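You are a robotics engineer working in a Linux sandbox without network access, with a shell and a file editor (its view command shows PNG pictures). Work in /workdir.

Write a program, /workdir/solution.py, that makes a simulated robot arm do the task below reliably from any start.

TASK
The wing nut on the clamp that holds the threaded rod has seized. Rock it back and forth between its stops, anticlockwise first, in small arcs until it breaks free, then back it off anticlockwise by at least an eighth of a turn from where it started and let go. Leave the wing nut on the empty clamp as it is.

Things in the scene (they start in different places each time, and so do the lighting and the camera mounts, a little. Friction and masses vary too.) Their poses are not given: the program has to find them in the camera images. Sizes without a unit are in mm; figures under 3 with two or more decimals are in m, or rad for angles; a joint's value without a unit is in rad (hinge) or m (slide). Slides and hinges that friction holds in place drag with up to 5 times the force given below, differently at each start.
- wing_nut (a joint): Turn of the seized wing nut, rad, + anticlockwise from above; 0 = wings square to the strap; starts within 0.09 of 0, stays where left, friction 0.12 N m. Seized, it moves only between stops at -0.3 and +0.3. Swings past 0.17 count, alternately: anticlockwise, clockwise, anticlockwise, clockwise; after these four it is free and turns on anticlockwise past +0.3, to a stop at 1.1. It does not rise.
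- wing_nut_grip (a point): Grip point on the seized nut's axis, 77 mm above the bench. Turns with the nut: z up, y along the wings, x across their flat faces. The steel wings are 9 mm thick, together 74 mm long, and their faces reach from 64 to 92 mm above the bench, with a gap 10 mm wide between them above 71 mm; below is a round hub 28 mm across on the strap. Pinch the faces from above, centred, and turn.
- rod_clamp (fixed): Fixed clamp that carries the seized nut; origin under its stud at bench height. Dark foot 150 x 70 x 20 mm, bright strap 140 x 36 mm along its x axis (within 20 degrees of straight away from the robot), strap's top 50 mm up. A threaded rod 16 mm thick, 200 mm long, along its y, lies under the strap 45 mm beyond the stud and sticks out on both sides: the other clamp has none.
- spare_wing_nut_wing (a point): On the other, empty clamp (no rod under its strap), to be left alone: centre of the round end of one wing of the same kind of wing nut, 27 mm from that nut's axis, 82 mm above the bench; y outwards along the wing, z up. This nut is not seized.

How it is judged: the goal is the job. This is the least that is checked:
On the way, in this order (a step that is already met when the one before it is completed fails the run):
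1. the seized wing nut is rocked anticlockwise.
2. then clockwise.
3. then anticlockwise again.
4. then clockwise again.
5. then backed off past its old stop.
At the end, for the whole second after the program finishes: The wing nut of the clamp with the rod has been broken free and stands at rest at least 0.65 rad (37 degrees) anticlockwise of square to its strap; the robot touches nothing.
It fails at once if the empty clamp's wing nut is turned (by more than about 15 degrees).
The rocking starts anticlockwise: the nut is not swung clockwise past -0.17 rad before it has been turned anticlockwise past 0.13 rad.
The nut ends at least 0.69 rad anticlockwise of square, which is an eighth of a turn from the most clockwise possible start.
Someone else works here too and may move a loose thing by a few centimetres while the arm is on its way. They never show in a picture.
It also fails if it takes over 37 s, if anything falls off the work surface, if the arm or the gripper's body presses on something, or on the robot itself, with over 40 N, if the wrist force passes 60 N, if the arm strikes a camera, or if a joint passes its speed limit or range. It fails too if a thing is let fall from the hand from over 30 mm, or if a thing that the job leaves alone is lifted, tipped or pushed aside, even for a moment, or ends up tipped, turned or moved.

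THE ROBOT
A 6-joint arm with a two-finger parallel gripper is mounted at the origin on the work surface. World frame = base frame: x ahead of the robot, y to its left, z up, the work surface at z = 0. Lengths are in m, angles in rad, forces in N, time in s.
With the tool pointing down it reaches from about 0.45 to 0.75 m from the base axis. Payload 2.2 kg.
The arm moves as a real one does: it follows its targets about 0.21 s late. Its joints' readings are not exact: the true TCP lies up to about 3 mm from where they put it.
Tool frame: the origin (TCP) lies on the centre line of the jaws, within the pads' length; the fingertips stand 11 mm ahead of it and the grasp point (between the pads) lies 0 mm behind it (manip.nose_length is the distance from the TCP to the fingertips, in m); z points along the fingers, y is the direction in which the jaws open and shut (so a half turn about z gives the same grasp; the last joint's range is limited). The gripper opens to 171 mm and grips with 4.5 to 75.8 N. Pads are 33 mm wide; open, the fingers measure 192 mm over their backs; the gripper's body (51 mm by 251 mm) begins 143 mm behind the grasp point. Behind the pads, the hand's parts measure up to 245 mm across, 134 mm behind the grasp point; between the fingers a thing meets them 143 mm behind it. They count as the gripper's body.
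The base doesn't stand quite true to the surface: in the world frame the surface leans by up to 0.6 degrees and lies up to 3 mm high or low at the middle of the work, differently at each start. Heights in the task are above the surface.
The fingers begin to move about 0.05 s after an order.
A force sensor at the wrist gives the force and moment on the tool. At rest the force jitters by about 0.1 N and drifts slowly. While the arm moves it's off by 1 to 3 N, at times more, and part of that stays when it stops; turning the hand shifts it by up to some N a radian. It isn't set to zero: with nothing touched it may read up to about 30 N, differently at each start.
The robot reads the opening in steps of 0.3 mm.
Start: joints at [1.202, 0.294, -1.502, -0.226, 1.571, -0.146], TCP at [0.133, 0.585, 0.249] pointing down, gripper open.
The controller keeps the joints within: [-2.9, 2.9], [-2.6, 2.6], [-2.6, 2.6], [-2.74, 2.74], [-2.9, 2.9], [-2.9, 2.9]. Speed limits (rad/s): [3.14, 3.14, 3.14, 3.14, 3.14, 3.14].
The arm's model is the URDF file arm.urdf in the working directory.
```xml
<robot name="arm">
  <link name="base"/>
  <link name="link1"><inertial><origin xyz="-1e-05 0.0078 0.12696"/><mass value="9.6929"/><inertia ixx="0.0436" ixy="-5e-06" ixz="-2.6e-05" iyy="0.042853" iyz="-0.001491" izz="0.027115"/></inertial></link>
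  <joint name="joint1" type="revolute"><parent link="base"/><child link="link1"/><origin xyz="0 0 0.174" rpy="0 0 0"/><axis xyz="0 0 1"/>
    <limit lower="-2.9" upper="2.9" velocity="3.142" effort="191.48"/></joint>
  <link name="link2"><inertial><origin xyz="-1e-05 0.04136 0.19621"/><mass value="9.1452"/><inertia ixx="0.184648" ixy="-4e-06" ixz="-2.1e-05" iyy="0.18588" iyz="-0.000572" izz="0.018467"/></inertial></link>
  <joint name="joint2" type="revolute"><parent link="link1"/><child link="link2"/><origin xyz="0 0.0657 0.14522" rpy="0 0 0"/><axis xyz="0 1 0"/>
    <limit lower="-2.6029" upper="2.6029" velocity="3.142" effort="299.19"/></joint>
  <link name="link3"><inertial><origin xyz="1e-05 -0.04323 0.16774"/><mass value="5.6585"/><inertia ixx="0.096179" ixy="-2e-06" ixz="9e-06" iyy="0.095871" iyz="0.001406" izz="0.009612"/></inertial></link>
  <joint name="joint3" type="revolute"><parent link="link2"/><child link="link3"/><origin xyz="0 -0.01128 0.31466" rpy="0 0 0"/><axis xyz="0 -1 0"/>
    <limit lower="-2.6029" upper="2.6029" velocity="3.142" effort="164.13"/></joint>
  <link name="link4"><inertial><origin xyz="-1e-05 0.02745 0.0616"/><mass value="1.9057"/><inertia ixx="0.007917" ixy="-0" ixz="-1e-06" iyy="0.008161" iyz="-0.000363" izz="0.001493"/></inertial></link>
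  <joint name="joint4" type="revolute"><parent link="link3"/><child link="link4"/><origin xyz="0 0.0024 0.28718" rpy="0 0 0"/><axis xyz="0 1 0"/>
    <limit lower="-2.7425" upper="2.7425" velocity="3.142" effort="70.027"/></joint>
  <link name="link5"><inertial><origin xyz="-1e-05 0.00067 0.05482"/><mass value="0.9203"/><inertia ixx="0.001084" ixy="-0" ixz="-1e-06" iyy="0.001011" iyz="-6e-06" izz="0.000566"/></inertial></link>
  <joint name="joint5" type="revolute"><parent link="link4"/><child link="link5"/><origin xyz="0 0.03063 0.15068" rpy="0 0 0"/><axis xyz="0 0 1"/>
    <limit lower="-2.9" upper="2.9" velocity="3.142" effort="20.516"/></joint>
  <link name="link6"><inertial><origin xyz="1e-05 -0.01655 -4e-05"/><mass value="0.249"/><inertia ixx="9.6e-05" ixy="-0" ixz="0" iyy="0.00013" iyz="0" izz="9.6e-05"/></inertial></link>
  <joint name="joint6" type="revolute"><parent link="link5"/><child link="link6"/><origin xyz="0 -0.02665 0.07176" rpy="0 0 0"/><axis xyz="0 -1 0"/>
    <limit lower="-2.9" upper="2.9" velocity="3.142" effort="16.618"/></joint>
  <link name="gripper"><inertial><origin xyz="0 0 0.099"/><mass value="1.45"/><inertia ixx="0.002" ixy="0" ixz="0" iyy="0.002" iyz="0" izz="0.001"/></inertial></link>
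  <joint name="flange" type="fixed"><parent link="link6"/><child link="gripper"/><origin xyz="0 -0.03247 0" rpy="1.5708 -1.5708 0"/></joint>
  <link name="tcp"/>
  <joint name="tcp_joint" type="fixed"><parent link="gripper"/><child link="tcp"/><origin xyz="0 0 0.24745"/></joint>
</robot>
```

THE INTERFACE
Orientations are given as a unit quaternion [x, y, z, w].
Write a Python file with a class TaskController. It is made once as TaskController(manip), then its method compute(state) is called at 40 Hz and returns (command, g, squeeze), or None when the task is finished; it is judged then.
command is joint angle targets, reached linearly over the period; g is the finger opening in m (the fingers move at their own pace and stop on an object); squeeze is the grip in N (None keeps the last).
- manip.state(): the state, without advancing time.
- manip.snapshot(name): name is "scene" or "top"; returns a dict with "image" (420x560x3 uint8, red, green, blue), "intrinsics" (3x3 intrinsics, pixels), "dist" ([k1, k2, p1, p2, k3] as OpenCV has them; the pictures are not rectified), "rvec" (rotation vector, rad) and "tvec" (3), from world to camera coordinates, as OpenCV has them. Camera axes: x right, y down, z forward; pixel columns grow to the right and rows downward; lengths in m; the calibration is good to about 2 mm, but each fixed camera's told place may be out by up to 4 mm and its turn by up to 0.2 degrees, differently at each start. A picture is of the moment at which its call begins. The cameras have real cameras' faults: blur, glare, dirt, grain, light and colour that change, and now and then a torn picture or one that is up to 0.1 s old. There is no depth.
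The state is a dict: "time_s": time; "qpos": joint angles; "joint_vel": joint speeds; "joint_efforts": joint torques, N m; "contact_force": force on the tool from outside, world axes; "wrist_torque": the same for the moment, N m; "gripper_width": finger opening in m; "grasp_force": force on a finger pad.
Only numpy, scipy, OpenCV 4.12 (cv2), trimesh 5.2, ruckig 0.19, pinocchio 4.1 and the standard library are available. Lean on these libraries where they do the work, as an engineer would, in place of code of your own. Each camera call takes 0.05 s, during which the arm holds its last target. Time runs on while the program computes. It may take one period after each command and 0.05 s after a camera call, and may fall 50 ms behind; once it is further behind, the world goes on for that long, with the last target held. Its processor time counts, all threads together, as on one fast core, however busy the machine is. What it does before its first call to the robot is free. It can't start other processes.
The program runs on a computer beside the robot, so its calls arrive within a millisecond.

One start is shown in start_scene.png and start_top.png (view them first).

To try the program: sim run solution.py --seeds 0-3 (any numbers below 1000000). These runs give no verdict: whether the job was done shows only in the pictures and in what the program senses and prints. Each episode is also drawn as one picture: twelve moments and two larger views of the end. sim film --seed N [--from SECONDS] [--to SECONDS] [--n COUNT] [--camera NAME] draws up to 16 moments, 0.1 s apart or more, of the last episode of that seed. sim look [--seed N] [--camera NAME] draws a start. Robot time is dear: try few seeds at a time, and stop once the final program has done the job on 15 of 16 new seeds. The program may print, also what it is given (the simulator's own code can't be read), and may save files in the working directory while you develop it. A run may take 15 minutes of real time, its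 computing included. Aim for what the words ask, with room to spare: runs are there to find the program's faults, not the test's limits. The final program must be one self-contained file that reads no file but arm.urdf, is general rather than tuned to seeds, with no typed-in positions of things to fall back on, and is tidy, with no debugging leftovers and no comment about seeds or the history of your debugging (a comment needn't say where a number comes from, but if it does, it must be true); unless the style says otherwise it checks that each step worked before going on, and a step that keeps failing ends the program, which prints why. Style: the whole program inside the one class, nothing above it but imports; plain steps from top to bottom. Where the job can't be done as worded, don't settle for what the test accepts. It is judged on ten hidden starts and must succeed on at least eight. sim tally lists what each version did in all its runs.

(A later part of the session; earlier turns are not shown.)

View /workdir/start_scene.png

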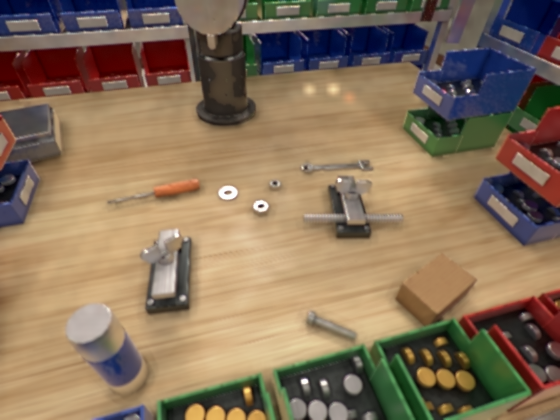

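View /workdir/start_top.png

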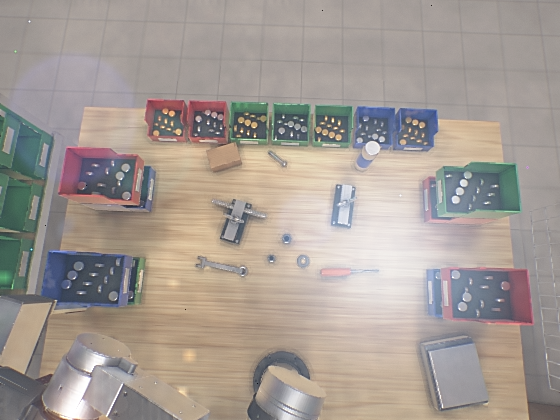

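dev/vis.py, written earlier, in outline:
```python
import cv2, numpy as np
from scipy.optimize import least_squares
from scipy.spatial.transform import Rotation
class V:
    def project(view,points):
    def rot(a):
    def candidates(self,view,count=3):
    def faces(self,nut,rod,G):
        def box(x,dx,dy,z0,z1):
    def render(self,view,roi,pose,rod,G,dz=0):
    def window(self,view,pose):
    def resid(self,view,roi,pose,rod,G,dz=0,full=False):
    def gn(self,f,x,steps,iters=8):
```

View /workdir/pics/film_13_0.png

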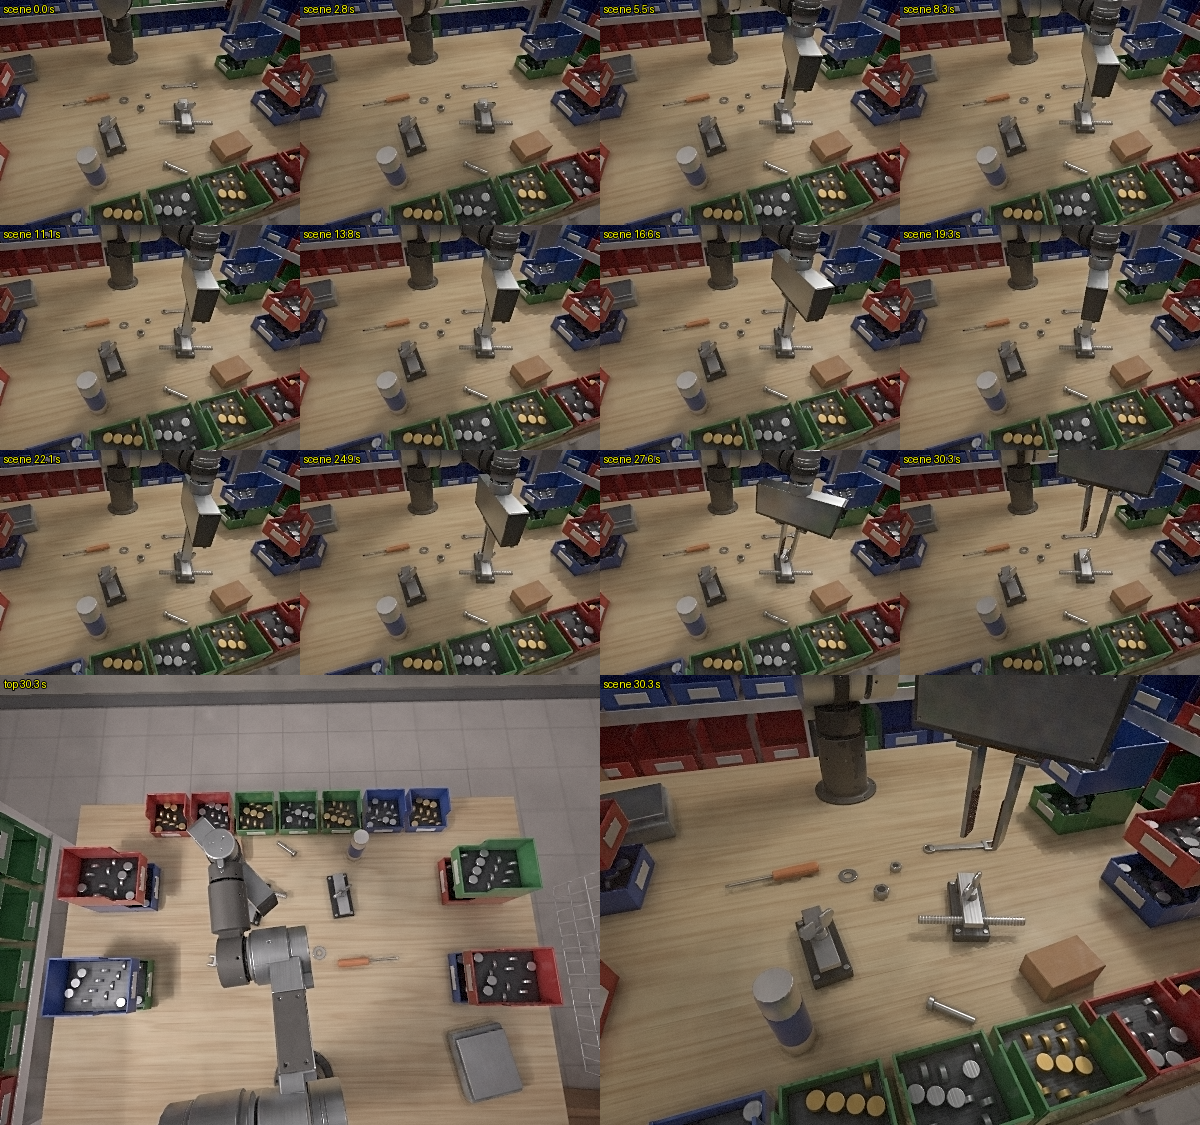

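```bash
cd /workdir; cat > solution.py <<'E'
import cv2
import numpy as np
import pinocchio as pin
from scipy.spatial.transform import Rotation


class TaskController:
    """Frees the seized wing nut on the clamp that holds the rod and backs it off.

    A hand pose is (x, y, z, heading): the tool points down and its jaws close
    along the heading. Nut angles are anticlockwise from square to the strap.
    """

    PERIOD = 0.025            # s
    SETTLE = 0.45             # s for the arm to catch up with its target
    DEADLINE = 33.0           # s; leaves time to let go and withdraw

    TRAVEL_Z = 0.33           # above the bins
    HOVER_Z = 0.125           # fingertips just above the wings
    GRIP_Z = 0.082            # 5 mm above the grip point, so the tips clear the hub
    OPENING = 0.06
    WING_THICKNESS = 0.009
    LIGHT_GRIP, FIRM_GRIP = 10.0, 50.0
    YIELD_RATE = 0.00025      # m/s of giving way per N of side force
    FORCE_LIMIT = 40.0

    START_SPREAD = 0.09       # the nut starts within this of square
    STOP = 0.3                # the seized nut's stops
    BACKED_OFF = 1.0          # short of the last stop at 1.1
    STOP_TORQUE = 0.85        # N m, more than the nut's friction can give

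    def __init__(self, manip):
        self.manip = manip
        self.model = pin.buildModelFromUrdf("arm.urdf")
        self.data = self.model.createData()
        self.tcp = self.model.getFrameId("tcp")
        self.state = None
        self.joints = None    # joint targets
        self.pose = None      # hand target
        self.opening, self.squeeze = self.OPENING, self.LIGHT_GRIP
        self.force_zero, self.torque_zero = np.zeros(3), 0.0
        self.square = None    # the heading at which the held nut is square to the strap
        self.steps = self.job()

    def compute(self, state):
        self.state = state
        if self.joints is None:
            self.joints = np.array(state["qpos"])
            self.pose = self.hand()
        try:
            next(self.steps)
        except StopIteration:
            return None
        self.joints = self.solve_joints(self.pose)
        return self.joints, self.opening, self.squeeze

    # ------------------------------------------------------------------ the job
    # Each step is a generator that yields once per control period and raises
    # RuntimeError if it cannot be done.

    def job(self):
        try:
            clamp = yield from self.find_rod_clamp()
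            yield from self.go_above(clamp)
            yield from self.pinch()
            yield from self.free_and_back_off()
            yield from self.let_go()
            print("Done: the nut is free, backed off and released.")
        except RuntimeError as reason:
            print(f"Stopped: {reason}.")
            self.opening = self.OPENING
            yield from self.wait(0.7)
            yield from self.move_to_height(self.TRAVEL_Z, 1.5)

    def find_rod_clamp(self):
        """Returns (x, y, yaw) of the one clamp that shows a rod."""
        for _ in range(3):
            views = [self.look("top"), self.look("scene")]
            found = []
            for guess in self.clamp_candidates(views[0]):
                clamp, match, rod_gain = self.examine(views, guess)
                if match > 0.2 and rod_gain > 0.02:
                    found.append(clamp)
            if len(found) == 1:
                print("Rod clamp at x %.3f, y %.3f, yaw %.2f." % tuple(found[0]))
                return found[0]
            yield from self.wait(0.3)
        raise RuntimeError(f"the cameras show {len(found)} clamps with a rod instead of one")

    def go_above(self, clamp):
        x, y, yaw = clamp
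        # Of the two equal grasps, take the one that keeps the last joint mid-range.
        wanted = yaw + self.BACKED_OFF / 2
        mid_range = (self.pose[3] + self.joints[5]
                     + np.arctan2(y, x) - np.arctan2(self.pose[1], self.pose[0]))
        self.square = yaw + np.pi * np.round((mid_range - wanted) / np.pi)
        # At this heading the closing jaws can only square the nut anticlockwise.
        heading = self.square + self.START_SPREAD
        yield from self.move_to_height(self.TRAVEL_Z, 0.7)
        yield from self.move([x, y, self.TRAVEL_Z, heading], 2.0)
        yield from self.move_to_height(self.HOVER_Z, 1.3)
        yield from self.wait(self.SETTLE)
        if np.linalg.norm(self.hand()[:3] - self.pose[:3]) > 0.01:
            raise RuntimeError("the arm did not arrive above the nut")

    def pinch(self):
        """Closes lightly, lets the wings centre the hand, then grips firmly."""
        height = self.GRIP_Z
        for _ in range(3):
            yield from self.lower_to(height)
            yield from self.zero_sensor()
            self.opening, self.squeeze = 0.0, self.LIGHT_GRIP
            yield from self.wait(0.7)
            yield from self.centre()
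            if self.state["gripper_width"] < 0.02:
                for self.squeeze in np.linspace(self.LIGHT_GRIP, self.FIRM_GRIP, 20):
                    yield from self.give_way()
                yield from self.centre()
                if self.holds_wings(0.002):
                    return
            # Too wide means the tips are on the hub, too narrow that they are over the wings.
            width = self.state["gripper_width"]
            print(f"The jaws stopped at {width * 1000:.1f} mm, not on the wings.")
            height += 0.005 if width > self.WING_THICKNESS else -0.005
            self.opening = self.OPENING
            yield from self.wait(0.7)
        raise RuntimeError("could not pinch the wings")

    def free_and_back_off(self):
        """Rocks from stop to stop, twice each way, then turns on past the old stop."""
        for _ in range(3):
            for _ in range(2):
                upper = yield from self.swing(+1)
                lower = yield from self.swing(-1)
            # Stops that were both felt locate square better than the cameras do.
            if upper is not None and lower is not None:
                self.square += (upper + lower) / 2
            blocked_at = yield from self.turn(self.BACKED_OFF, self.STOP)
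            angle = self.nut_angle()
            if angle > self.START_SPREAD + np.pi / 4:
                print(f"Backed off to {angle:.2f} rad from square.")
                return
            print(f"Still seized: blocked at {blocked_at} rad.")
        raise RuntimeError("the nut did not break free")

    def let_go(self):
        self.opening = self.OPENING
        yield from self.wait(0.7)
        if self.state["gripper_width"] < 0.75 * self.OPENING:
            raise RuntimeError("the jaws did not open")
        yield from self.move_to_height(self.HOVER_Z + 0.08, 1.0)
        yield from self.wait(self.SETTLE)
        if self.hand()[2] < self.HOVER_Z:
            raise RuntimeError("the hand did not lift clear of the nut")
E
cat > dev/vis2.py <<'E'
import cv2, numpy as np, glob, time, sys
sys.path.insert(0,'dev')
from vis import V, load
class W(V):
    G=dict(foot_dx=0.0,strap_dx=0.0,strap_lo=0.038,rod_z=0.030,bolt_x=0.063,bolt_y=0.026)
    def resid(self,view,roi,pose,rod,G,dz=0,full=False):
        (u0,v0),(w,h)=roi
        im=view['image'][v0:v0+h,u0:u0+w].astype('f4')
        if self.gam: im=np.sqrt(im)
        im=cv2.GaussianBlur(im,(0,0),self.pre)
        hp=lambda a:(a-cv2.GaussianBlur(a,(0,0),self.sig)).reshape(h*w,-1)
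        im=hp(im)
        if self.white:
            im=im@np.linalg.cholesky(np.linalg.inv(np.cov(im.T)+self.white*im.var()*np.eye(3)))
        im/=im.std()
        A=hp(self.render(view,roi,[*pose[:3],0],rod,G,dz).reshape(h,w,-1))
        c=np.linalg.solve(A.T@A+1e-2*np.eye(A.shape[1]),A.T@im)
        return (im-A@c).ravel()
v=W(); D=[load(f) for f in sorted(glob.glob('data/s_*.pkl'))]
P=[]
for d in D:
    c=v.candidates(d['top']); b=V()
    res=[np.divide(*[np.mean(b.resid(d['top'],b.window(d['top'],p),[*p,0],r,v.G)**2) for r in(1,0)]) for p,s in c[:2]]
    P.append(c[int(np.argmin(res))][0])
for v.sig,v.pre,v.gam,v.white in[(2,.5,0,0),(4,.5,0,0),(2,.5,1,0),(3,.5,1,0),(3,.5,0,.05),(3,.5,1,.05)]:
    out=[]
    for d,p in zip(D,P):
        xs=[];es=[]
        for n in('top','scene'):
            roi=v.window(d[n],p)
            p,e=v.gn(lambda x:v.resid(d[n],roi,x,1,v.G),p,np.array([.001,.001,.015]),12); xs.append(p); es.append(1-e)
        out.append([*(xs[1]-xs[0])*1e3,*es])
    out=np.array(out); print(v.sig,v.pre,v.gam,v.white,'mean',out.mean(0).round(2),'sd',out.std(0).round(2),'max',abs(out).max(0).round(1),out.min(0)[3:].round(2))
E
OMP_NUM_THREADS=1 python3 dev/vis2.py
```

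```text
2 0.5 0 0 mean [0.17 0.96 0.52 0.51 0.25] sd [3.44 2.43 8.23 0.09 0.09] max [ 5.6  5.3 19.   0.6  0.4] [0.35 0.02]
4 0.5 0 0 mean [0.25 0.56 0.13 0.61 0.37] sd [4.38 3.04 9.56 0.09 0.07] max [ 7.9  6.5 16.1  0.7  0.5] [0.44 0.23]
2 0.5 1 0 mean [ 0.23  0.96 -0.27  0.58  0.28] sd [3.2  2.41 7.99 0.08 0.1 ] max [ 5.1  5.6 17.   0.7  0.4] [0.4  0.03]
3 0.5 1 0 mean [0.3  0.61 2.76 0.64 0.36] sd [ 3.68  2.81 15.81  0.08  0.09] max [ 5.4  5.1 41.5  0.7  0.5] [0.45 0.11]
3 0.5 0 0.05 mean [-0.43  0.23  2.49  0.59  0.3 ] sd [4.21 3.09 7.39 0.06 0.09] max [ 7.4  6.8 20.8  0.7  0.5] [0.46 0.17]
3 0.5 1 0.05 mean [-0.2   0.23  1.95  0.62  0.33] sd [4.11 3.16 7.28 0.06 0.08] max [ 7.   6.8 17.3  0.7  0.5] [0.48 0.17]
```

```bash
cd /workdir; cat >> solution.py <<'E'

    # ------------------------------------------------------------- handling the nut

    def lower_to(self, height):
        yield from self.zero_sensor()
        while self.pose[2] > height:
            self.pose[2] = max(height, self.pose[2] - 0.04 * self.PERIOD)
            yield
            if self.force()[2] > 10.0:
                raise RuntimeError("the fingertips met something on the way down")
        self.pose[2] = height
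        yield from self.wait(self.SETTLE)

    def centre(self):
        """Gives way until the side force has died down."""
        quiet = 0
        for _ in range(round(6.0 / self.PERIOD)):
            yield from self.give_way()
            quiet = quiet + 1 if np.linalg.norm(self.force()[:2]) < 3.5 else 0
            if quiet >= 8:
                return
        raise RuntimeError("the hand would not centre on the nut")

    def swing(self, direction):
        """Turns to one stop. Returns its angle, or None if the stop is gone."""
        stop = yield from self.turn(direction * (self.STOP + 0.08), direction * self.STOP)
        reached = self.nut_angle() if stop is None else stop
        print(f"Swung to {reached:+.2f} rad, {'no stop' if stop is None else 'at the stop'}.")
        if direction * reached < self.STOP - 0.09:
            raise RuntimeError(f"the nut jammed at {reached:+.2f} rad, short of its stop")
        return stop

    def turn(self, goal, stop):
        """Turns the held nut to goal, creeping near stop.

        Returns the angle at which it was blocked, or None if it reached goal.
        """
        direction = np.sign(goal - self.nut_angle())
        speed = 0.0
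        while direction * (goal - self.nut_angle()) > 0.015:
            target = self.pose[3] - self.square
            wanted = 0.12 if abs(target - stop) < 0.06 else 0.5
            speed = min(wanted, speed + 2.0 * self.PERIOD)
            self.pose[3] += direction * min(speed * self.PERIOD, direction * (goal - target))
            yield from self.give_way()
            if not self.holds_wings(0.004):
                raise RuntimeError("the grip on the wings was lost")
            if -direction * self.torque() > self.STOP_TORQUE:
                self.pose[3] = self.hand()[3]
                return self.nut_angle()
        return None

    def give_way(self):
        """One period of yielding to side force, which keeps the hand on the nut's axis."""
        force = self.force()
        if np.linalg.norm(force) > self.FORCE_LIMIT:
            raise RuntimeError("the force on the hand grew too high")
        if self.state["time_s"] > self.DEADLINE:
            raise RuntimeError("time ran out")
        self.pose[:2] += self.YIELD_RATE * self.PERIOD * force[:2]
        yield

    def holds_wings(self, tolerance):
        return (abs(self.state["gripper_width"] - self.WING_THICKNESS) < tolerance
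                and self.state["grasp_force"] > self.FIRM_GRIP / 2)

    def nut_angle(self):
        return self.hand()[3] - self.square

    def zero_sensor(self):
        forces, torques = [], []
        for _ in range(6):
            yield
            forces.append(self.state["contact_force"])
            torques.append(self.state["wrist_torque"][2])
        self.force_zero, self.torque_zero = np.mean(forces, axis=0), np.mean(torques)

    def force(self):
        return self.state["contact_force"] - self.force_zero

    def torque(self):
        return self.state["wrist_torque"][2] - self.torque_zero

    # --------------------------------------------------------------------- the arm

    def wait(self, seconds):
        for _ in range(round(seconds / self.PERIOD)):
            yield

    def move(self, goal, seconds):
        """Moves smoothly to goal, on an arc about the base."""
        start, end = (np.array([np.hypot(x, y), np.arctan2(y, x), z, heading])
                      for x, y, z, heading in (self.pose, goal))
        for s in np.linspace(0, 1, round(seconds / self.PERIOD) + 1)[1:]:
            radius, bearing, z, heading = start + (end - start) * s * s * (3 - 2 * s)
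            self.pose = np.array([radius * np.cos(bearing), radius * np.sin(bearing), z, heading])
            yield

    def move_to_height(self, z, seconds):
        yield from self.move([*self.pose[:2], z, self.pose[3]], seconds)

    def tcp_placement(self, joints):
        pin.framesForwardKinematics(self.model, self.data, np.asarray(joints))
        return self.data.oMf[self.tcp]

    def hand(self):
        """The measured hand pose, with its heading unwrapped to lie near the target's."""
        placement = self.tcp_placement(self.state["qpos"])
        heading = np.arctan2(placement.rotation[1, 1], placement.rotation[0, 1])
        if self.pose is not None:
            heading += 2 * np.pi * np.round((self.pose[3] - heading) / (2 * np.pi))
        return np.array([*placement.translation, heading])

    def solve_joints(self, pose):
        """Newton steps from the last joint targets."""
        rotation = self.about_z(pose[3]) @ np.array([[0, 1, 0], [1, 0, 0], [0, 0, -1]])
        joints = self.joints
        for _ in range(4):
            placement = self.tcp_placement(joints)
            error = np.r_[pose[:3] - placement.translation,
                          pin.log3(rotation @ placement.rotation.T)]
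            jacobian = pin.computeFrameJacobian(self.model, self.data, joints, self.tcp,
                                                pin.LOCAL_WORLD_ALIGNED)
            joints = joints + np.linalg.solve(jacobian, error)
        return joints

    @staticmethod
    def about_z(angle):
        return Rotation.from_rotvec([0, 0, angle]).as_matrix()

    # ----------------------------------------------------------------- the cameras

    def look(self, camera):
        """The median of several pictures, which removes tears and most grain."""
        shots = [self.manip.snapshot(camera) for _ in range(5)]
        view = {key: np.array(shots[0][key], float)
                for key in ("intrinsics", "dist", "rvec", "tvec")}
        median = np.sort([shot["image"] for shot in shots], axis=0)[len(shots) // 2]
        view["image"] = np.sqrt(median.astype(np.float32))    # evens out light and shade
        return view

    @staticmethod
    def project(view, points):
        pixels, _ = cv2.projectPoints(np.reshape(points, (-1, 3)), view["rvec"], view["tvec"],
                                      view["intrinsics"], view["dist"])
        return pixels.reshape(*points.shape[:-1], 2)

    def clamp_candidates(self, view):
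        """Rough (x, y, yaw) of the places within reach most like a strap on a dark foot."""
        cell, half_x, half_y = 0.004, 24, 15
        x, y = np.meshgrid(np.arange(0.2, 0.92, cell), np.arange(-0.64, 0.64, cell), indexing="ij")
        pixels = self.project(view, np.dstack([x, y, np.full_like(x, 0.02)]))
        plan = cv2.remap(view["image"].mean(axis=2), pixels.astype(np.float32), None,
                         cv2.INTER_LINEAR, borderMode=cv2.BORDER_REPLICATE)
        x, y = x[half_x:-half_x, half_y:-half_y], y[half_x:-half_x, half_y:-half_y]

        u, v = np.mgrid[-half_x:half_x + 1, -half_y:half_y + 1] * cell
        yaws = np.radians(np.arange(-24, 25, 4))
        scores = []
        for yaw in yaws:
            along = abs(u * np.cos(yaw) + v * np.sin(yaw))
            across = abs(v * np.cos(yaw) - u * np.sin(yaw))
            template = np.ones(u.shape, np.float32)
            template[(along < 0.075) & (across < 0.035)] = 0.0
            template[(along < 0.070) & (across < 0.018)] = 0.7
            scores.append(cv2.matchTemplate(plan, cv2.GaussianBlur(template, (0, 0), 1),
                                            cv2.TM_CCOEFF_NORMED))
        best_yaw, score = yaws[np.argmax(scores, axis=0)], np.max(scores, axis=0)
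        score[(np.hypot(x, y) < 0.42) | (np.hypot(x, y) > 0.78)] = -1

        candidates = []
        for _ in range(4):
            peak = np.unravel_index(score.argmax(), score.shape)
            candidates.append(np.array([x[peak], y[peak], best_yaw[peak]]))
            score[np.hypot(x - x[peak], y - y[peak]) < 0.1] = -1
        return candidates

    def examine(self, views, guess):
        """Fits the clamp's shape in each view and averages the results.

        Returns the pose, the share of the picture's detail that the shape explains,
        and how much of that share is lost when the rod is left out.
        """
        poses, matches, rod_gains = [], [], []
        for view in views:
            patch = self.patch_around(view, guess)
            guess = self.fit(patch, guess)
            with_rod, without_rod = (np.mean(self.mismatch(patch, guess, rod) ** 2)
                                     for rod in (True, False))
            poses.append(guess)
            matches.append(1 - with_rod)
            rod_gains.append(without_rod - with_rod)
        pose = np.average(poses, axis=0, weights=np.maximum(matches, 1e-3))
        return pose, np.mean(matches), np.mean(rod_gains)

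    def patch_around(self, view, clamp):
        """The part of a view that holds a clamp, with its detail normalised."""
        corners = self.box(0.095, 0.115, 0.0, 0.07) @ self.about_z(clamp[2]).T + [*clamp[:2], 0]
        pixels = self.project(view, corners)
        size = np.array(view["image"].shape[1::-1])
        low = np.clip(pixels.min(axis=0), 0, size - 16).astype(int)
        high = np.clip(pixels.max(axis=0), low + 16, size).astype(int)
        detail = self.detail(view["image"][low[1]:high[1], low[0]:high[0]], 0.5)
        # Whitening the colours makes grey steel against wood count for more than shadows.
        spread = np.cov(detail.T) + (0.05 * detail.var() + 1e-6) * np.eye(3)
        detail = detail @ np.linalg.cholesky(np.linalg.inv(spread))
        return dict(view, corner=low, size=high - low, detail=detail / (detail.std() + 1e-9))

    @staticmethod
    def detail(image, blur):
        """Band-passed pixels, one per row: keeps edges, drops glare and shading."""
        image = cv2.GaussianBlur(image, (0, 0), blur)
        return (image - cv2.GaussianBlur(image, (0, 0), 3.5)).reshape(-1, image.shape[2])

    def fit(self, patch, clamp):
        """Robust Gauss-Newton fit, with differences wide enough to span drawn pixels."""
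        steps = np.array([0.001, 0.001, 0.015])
        for _ in range(10):
            residual = self.mismatch(patch, clamp)
            slopes = np.array([self.mismatch(patch, clamp + step)
                               - self.mismatch(patch, clamp - step) for step in np.diag(steps)]) / 2
            weighted = slopes / (1 + residual ** 2)
            change = np.linalg.solve(weighted @ slopes.T + 1e-3 * np.eye(3), -weighted @ residual)
            clamp = clamp + np.clip(1.5 * change, -4, 4) * steps
            if abs(change).max() < 0.1:
                break
        return clamp

    def mismatch(self, patch, clamp, rod=True):
        """What is left of a patch after drawing the clamp, each part in its best colour."""
        fine = 3
        width, height = patch["size"]
        turn, origin = self.about_z(clamp[2]), [*clamp[:2], 0]
        labels = np.zeros((height * fine, width * fine), np.uint8)
        parts = self.shapes[rod]
        for label, part in enumerate(parts, 1):
            for solid in self.project(patch, part @ turn.T + origin):
                outline = ((solid - patch["corner"] + 0.5) * fine - 0.5) * 16
                cv2.fillConvexPoly(labels, cv2.convexHull(outline.round().astype(np.int32)),
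                                   label, shift=4)
        cover = np.dstack([cv2.resize(cv2.compare(labels, label, cv2.CMP_EQ), (width, height),
                                      interpolation=cv2.INTER_AREA)
                           for label in range(1, len(parts) + 1)])
        drawn = self.detail(cover.astype(np.float32) / 255, 0.8)
        colours = np.linalg.solve(drawn.T @ drawn + 0.01 * np.eye(len(parts)),
                                  drawn.T @ patch["detail"])
        return (patch["detail"] - drawn @ colours).ravel()

    def clamp_shape(self, rod):
        """The clamp's parts in drawing order, each an array of convex solids' corners."""
        ring = [(np.cos(a), np.sin(a)) for a in np.arange(12) * np.pi / 6]
        foot = [self.box(0.075, 0.035, 0.0, 0.02)]
        foot_top = [self.box(0.075, 0.035, 0.02, 0.02)]
        screws = [[(x + 0.005 * c, y + 0.005 * s, 0.023) for c, s in ring]
                  for x in (-0.063, 0.063) for y in (-0.026, 0.026)]
        bar = [[(0.045 + 0.008 * c, y, 0.03 + 0.008 * s) for c, s in ring for y in (-0.1, 0.1)]]
        strap = [self.box(0.07, 0.018, 0.038, 0.05)]
        strap_top = [self.box(0.07, 0.018, 0.05, 0.05)]
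        hub = [[(0.014 * c, 0.014 * s, z) for c, s in ring for z in (0.05, 0.064)]]
        outline = [(0.027 + 0.01 * c, 0.082 + 0.01 * s) for c, s in ring]
        outline += [(0.005, 0.064), (0.016, 0.064), (0.005, 0.085)]
        wings = [[(x, side * y, z) for y, z in outline for x in (-0.0045, 0.0045)]
                 for side in (-1, 1)]
        parts = [foot, foot_top, screws] + [bar] * rod + [strap, strap_top, hub, wings]
        return [np.array(part) for part in parts]

    @staticmethod
    def box(half_x, half_y, bottom, top):
        return np.array([(x, y, z) for x in (-half_x, half_x) for y in (-half_y, half_y)
                         for z in (bottom, top)])
E
sed -i 's/^        self.state = None$/        self.shapes = {rod: self.clamp_shape(rod) for rod in (True, False)}\n        self.state = None/' solution.py
cat > dev/ev.py <<'E'
import sys,glob,pickle,time,cv2,numpy as np
sys.path.insert(0,'.')
from solution import TaskController
class M:
    def __init__(s,d): s.d=d; s.i=0
    def snapshot(s,n): s.i+=1; return s.d[n][s.i%len(s.d[n])]
rows=[]
for f in sorted(glob.glob(sys.argv[1])):
    c=TaskController(M(pickle.load(open(f,'rb')))); t=time.process_time()
    views=[c.look('top'),c.look('scene')]; out=[]; fits=[]
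    of=c.fit
    def fit(p,g): r=of(p,g); fits.append((p,r,1-np.mean(c.mismatch(p,r)**2))); return r
    c.fit=fit
    for g in c.clamp_candidates(views[0]): out.append(c.examine(views,g))
    k=int(np.argmax([o[2]*(o[1]>.2) for o in out]))
    print(f[-12:],'%.1fs'%(time.process_time()-t),' | '.join('%.2f %.2f m%.2f r%+.3f'%(*o[0][:2],o[1],o[2]) for o in out),((fits[2*k+1][1]-fits[2*k][1])*1e3).round(0),round(fits[2*k][2],2),round(fits[2*k+1][2],2))
    for p,r,_ in fits[2*k:2*k+2]:
        (u,v),(w,h)=p['corner'],p['size']; s=220/max(w,h)
        im=np.zeros((220,220,3),'u1'); z=cv2.resize((p['image'][v:v+h,u:u+w,::-1]**2).round().astype('u1'),None,fx=s,fy=s,interpolation=cv2.INTER_CUBIC)[:220,:220]; im[:z.shape[0],:z.shape[1]]=z
        for i in(0,3,5,7):
            for so in c.project(p,c.shapes[True][i]@c.about_z(r[2]).T+[*r[:2],0]):
                cv2.polylines(im,[cv2.convexHull(((so-(u,v)+.5)*s-.5).round().astype('i4'))],True,(0,255,0))
        rows.append(im)
rows+=[rows[0]*0]*(-len(rows)%6)
cv2.imwrite('/tmp/ev.png',np.vstack([np.hstack(rows[i:i+6]) for i in range(0,len(rows),6)]))
E
OMP_NUM_THREADS=1 python3 dev/ev.py 'data/s_*.pkl'
```

View /tmp/ev.png

```text
55003057.pkl 2.1s 0.55 0.22 m0.42 r-0.059 | 0.53 -0.18 m0.49 r+0.140 | 0.30 -0.49 m0.08 r-0.002 | 0.33 0.55 m0.07 r+0.011 [ 5. -7.  2.] 0.69 0.28
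45209926.pkl 1.7s 0.56 -0.15 m0.39 r-0.072 | 0.53 0.16 m0.54 r+0.160 | 0.31 0.50 m0.04 r-0.001 | 0.30 -0.49 m0.05 r-0.001 [-7.  1. -4.] 0.61 0.46
38851528.pkl 1.8s 0.51 -0.18 m0.46 r+0.143 | 0.51 0.15 m0.36 r-0.036 | 0.29 0.50 m0.05 r-0.004 | 0.30 -0.54 m0.10 r-0.002 [2. 2. 5.] 0.58 0.33
79437482.pkl 1.8s 0.58 -0.14 m0.36 r-0.056 | 0.57 0.16 m0.35 r+0.081 | 0.30 -0.49 m0.06 r-0.003 | 0.29 0.34 m0.01 r+0.001 [-5. -1. 17.] 0.5 0.21
69154430.pkl 1.6s 0.56 -0.19 m0.50 r-0.062 | 0.59 0.18 m0.60 r+0.166 | 0.30 -0.54 m0.10 r-0.010 | 0.30 0.49 m0.05 r-0.003 [-4.  4.  3.] 0.68 0.51
50570114.pkl 1.7s 0.58 0.20 m0.42 r-0.065 | 0.50 -0.18 m0.48 r+0.152 | 0.33 0.49 m0.03 r+0.013 | 0.30 -0.54 m0.09 r+0.002 [ 4. -2. 16.] 0.72 0.24
30719342.pkl 1.8s 0.53 -0.14 m0.46 r+0.139 | 0.56 0.21 m0.40 r-0.065 | 0.30 -0.54 m0.10 r+0.008 | 0.30 0.54 m0.12 r-0.019 [-1.  2.  4.] 0.59 0.33
60120278.pkl 1.7s 0.60 -0.16 m0.48 r-0.057 | 0.55 0.16 m0.51 r+0.167 | 0.30 -0.54 m0.08 r-0.001 | 0.30 0.49 m0.05 r-0.003 [-1.  3. -3.] 0.63 0.4
26042941.pkl 2.0s 0.54 0.22 m0.51 r+0.160 | 0.59 -0.19 m0.43 r-0.035 | 0.33 -0.50 m0.03 r+0.003 | 0.33 0.54 m0.09 r+0.012 [ 4.  0. -4.] 0.7 0.31
26486840.pkl 2.3s 0.59 0.16 m0.39 r-0.059 | 0.57 -0.14 m0.48 r+0.128 | 0.31 -0.54 m0.09 r-0.003 | 0.34 0.49 m0.03 r+0.009 [-6. -0.  5.] 0.62 0.35
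55388134.pkl 1.9s 0.55 -0.21 m0.39 r-0.060 | 0.60 0.15 m0.52 r+0.149 | 0.29 -0.49 m0.06 r+0.000 | 0.33 0.49 m0.05 r+0.011 [-1.  5.  0.] 0.62 0.42
70153601.pkl 1.5s 0.51 -0.14 m0.43 r-0.037 | 0.51 0.17 m0.51 r+0.139 | 0.30 0.53 m0.08 r-0.006 | 0.30 -0.54 m0.06 r-0.003 [  5.  -2. -13.] 0.62 0.39
```

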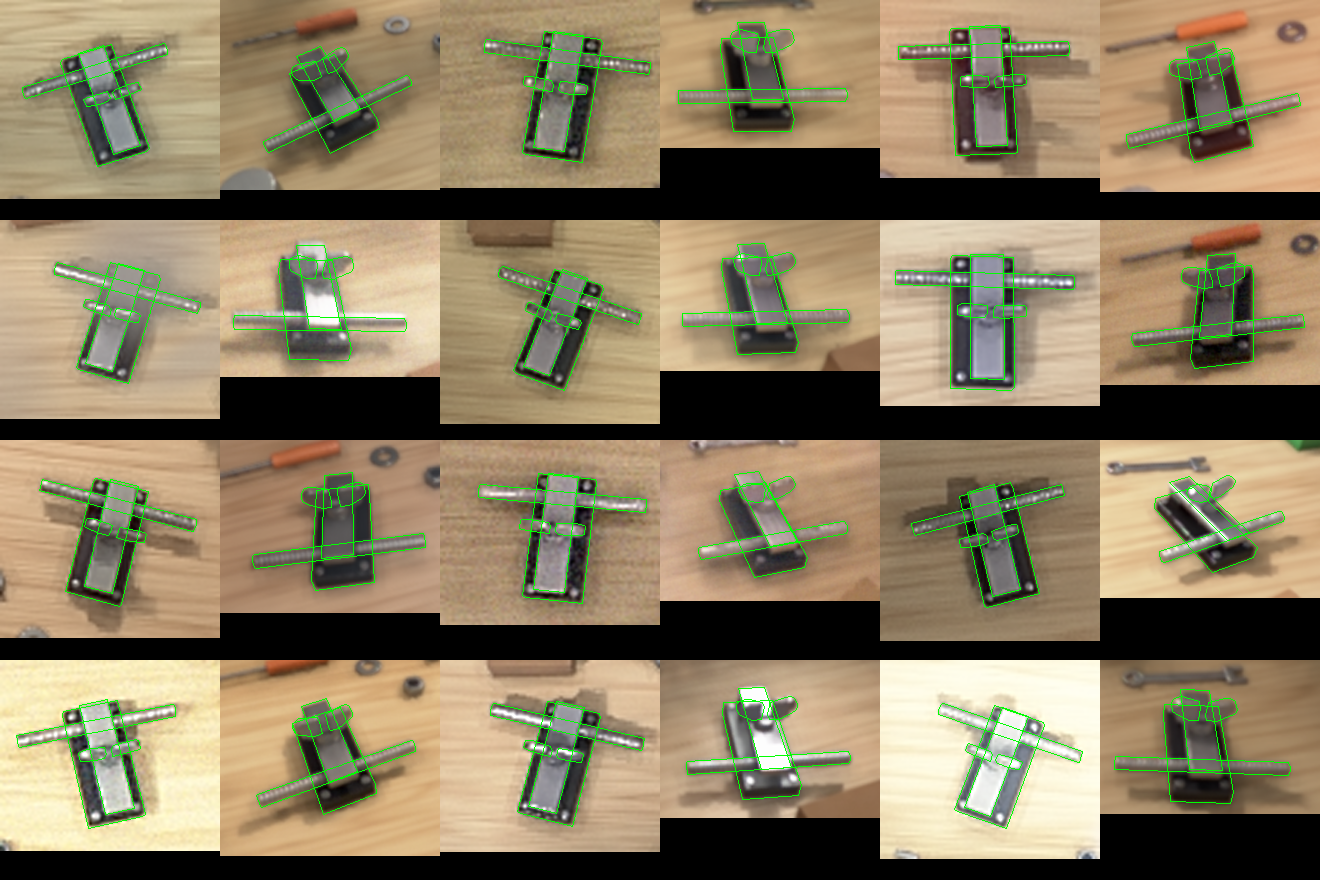

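```bash
cd /workdir; python3 - <<'E'
s=open('solution.py').read()
s=s.replace("""                for self.squeeze in np.linspace(self.LIGHT_GRIP, self.FIRM_GRIP, 20):
""","""                for squeeze in np.linspace(self.LIGHT_GRIP, self.FIRM_GRIP, 20):
                    self.squeeze = squeeze
""")
s=s.replace("""        while self.pose[2] > height:
            self.pose[2] = max(height, self.pose[2] - 0.04 * self.PERIOD)
            yield
            if self.force()[2] > 10.0:
                raise RuntimeError("the fingertips met something on the way down")
        self.pose[2] = height
        yield from self.wait(self.SETTLE)
""","""        for steps in (self.move_to_height(height, 1.3), self.wait(self.SETTLE)):
            for _ in steps:
                yield
                if self.force()[2] > 10.0:
                    raise RuntimeError("the fingertips met something on the way down")
""")
open('solution.py','w').write(s)
E
cat > dev/wrap.txt <<'E'

import pickle, time
Base=TaskController
class Rec:
    def __init__(s,m): s.m=m; s.d={'top':[],'scene':[]}
    def snapshot(s,n): x=s.m.snapshot(n); s.d[n].append(x); return x
class TaskController(Base):
    def __init__(s,m): super().__init__(Rec(m)); s.log=[]
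    def compute(s,st):
        r=super().compute(st)
        g=s.steps.gi_yieldfrom; n=[]
        while g is not None and len(n)<2: n.append(g.__name__); g=g.gi_yieldfrom
        tag='' if not n or n[0] in('go_above','find_rod_clamp') else 'down' if n[-1]=='lower_to' else n[-1][:9]
        s.log.append((tag,st,s.pose.copy(),s.hand()))
        if r is None:
            k=int(1e3*abs(s.pose[0]))*1000+int(1e3*abs(s.pose[1])); print('log',k,'q6',[round(f(l[1]['qpos'][5] for l in s.log),2) for f in(min,max)])
            pickle.dump(s.log,open(f'data/log_{k}.pkl','wb')); pickle.dump(s.manip.d,open(f'data/s_r{k}.pkl','wb'))
            D=[l for l in s.log if l[0]=='down'][-1]; E=[l for l in s.log if l[0]=='turn'][-1]
            print('shift mm',((E[3]-D[3])[:3]*1e3).round(1))
        return r
E
cat solution.py dev/wrap.txt > dev/logged.py; sim run dev/logged.py --seeds 1-4
```

```text
seed 1: ran (26.77 s, 1.0 s of it while the program computed)
  peaks (forces smoothed over 0.04 s; joint_speed as a share of its limit): {'wrist_N': 31.24, 'joint_speed': 0.4}
  printed:
    Rod clamp at x 0.530, y -0.176, yaw 0.27.
    Swung to +0.32 rad, at the stop.
    Swung to -0.31 rad, at the stop.
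    Swung to +0.32 rad, at the stop.
    Swung to -0.31 rad, at the stop.
    Backed off to 0.99 rad from square.
    Done: the nut is free, backed off and released.
    log 528175 q6 [np.float64(-0.18), np.float64(1.15)]
    shift mm [-2.6 -2.7 -0.1]
seed 2: ran (24.97 s, 0.95 s of it while the program computed)
  peaks (forces smoothed over 0.04 s; joint_speed as a share of its limit): {'wrist_N': 28.18, 'joint_speed': 0.47}
  printed:
    Rod clamp at x 0.529, y 0.158, yaw -0.24.
    Swung to +0.31 rad, at the stop.
    Swung to -0.31 rad, at the stop.
    Swung to +0.31 rad, at the stop.
    Swung to -0.31 rad, at the stop.
    Backed off to 0.99 rad from square.
    Done: the nut is free, backed off and released.
    log 527158 q6 [np.float64(-0.15), np.float64(2.26)]
    shift mm [-2.6  0.4 -1.1]
seed 3: ran (24.03 s, 1.08 s of it while the program computed)
  peaks (forces smoothed over 0.04 s; joint_speed as a share of its limit): {'wrist_N': 11.59, 'joint_speed': 0.4}
  printed:
    Rod clamp at x 0.510, y -0.181, yaw 0.05.
    Swung to +0.31 rad, at the stop.
    Swung to -0.31 rad, at the stop.
    Swung to +0.31 rad, at the stop.
    Swung to -0.31 rad, at the stop.
    Backed off to 0.99 rad from square.
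    Done: the nut is free, backed off and released.
    log 511181 q6 [np.float64(-0.15), np.float64(1.33)]
    shift mm [ 0.9  0.4 -0.3]
seed 4: ran (26.01 s, 0.88 s of it while the program computed)
  peaks (forces smoothed over 0.04 s; joint_speed as a share of its limit): {'wrist_N': 26.12, 'joint_speed': 0.48}
  printed:
    Rod clamp at x 0.590, y 0.176, yaw -0.25.
    Swung to +0.31 rad, at the stop.
    Swung to -0.31 rad, at the stop.
    Swung to +0.31 rad, at the stop.
    Swung to -0.31 rad, at the stop.
    Backed off to 0.99 rad from square.
    Done: the nut is free, backed off and released.
    log 596175 q6 [np.float64(-0.15), np.float64(2.28)]
    shift mm [6.4 0.1 0. ]
seed 1 drawn, picture: /workdir/pics/film_17_1.png
seed 2 drawn, picture: /workdir/pics/film_17_2.png
seed 3 drawn, picture: /workdir/pics/film_17_3.png
seed 4 drawn, picture: /workdir/pics/film_17_4.png
4 run
```

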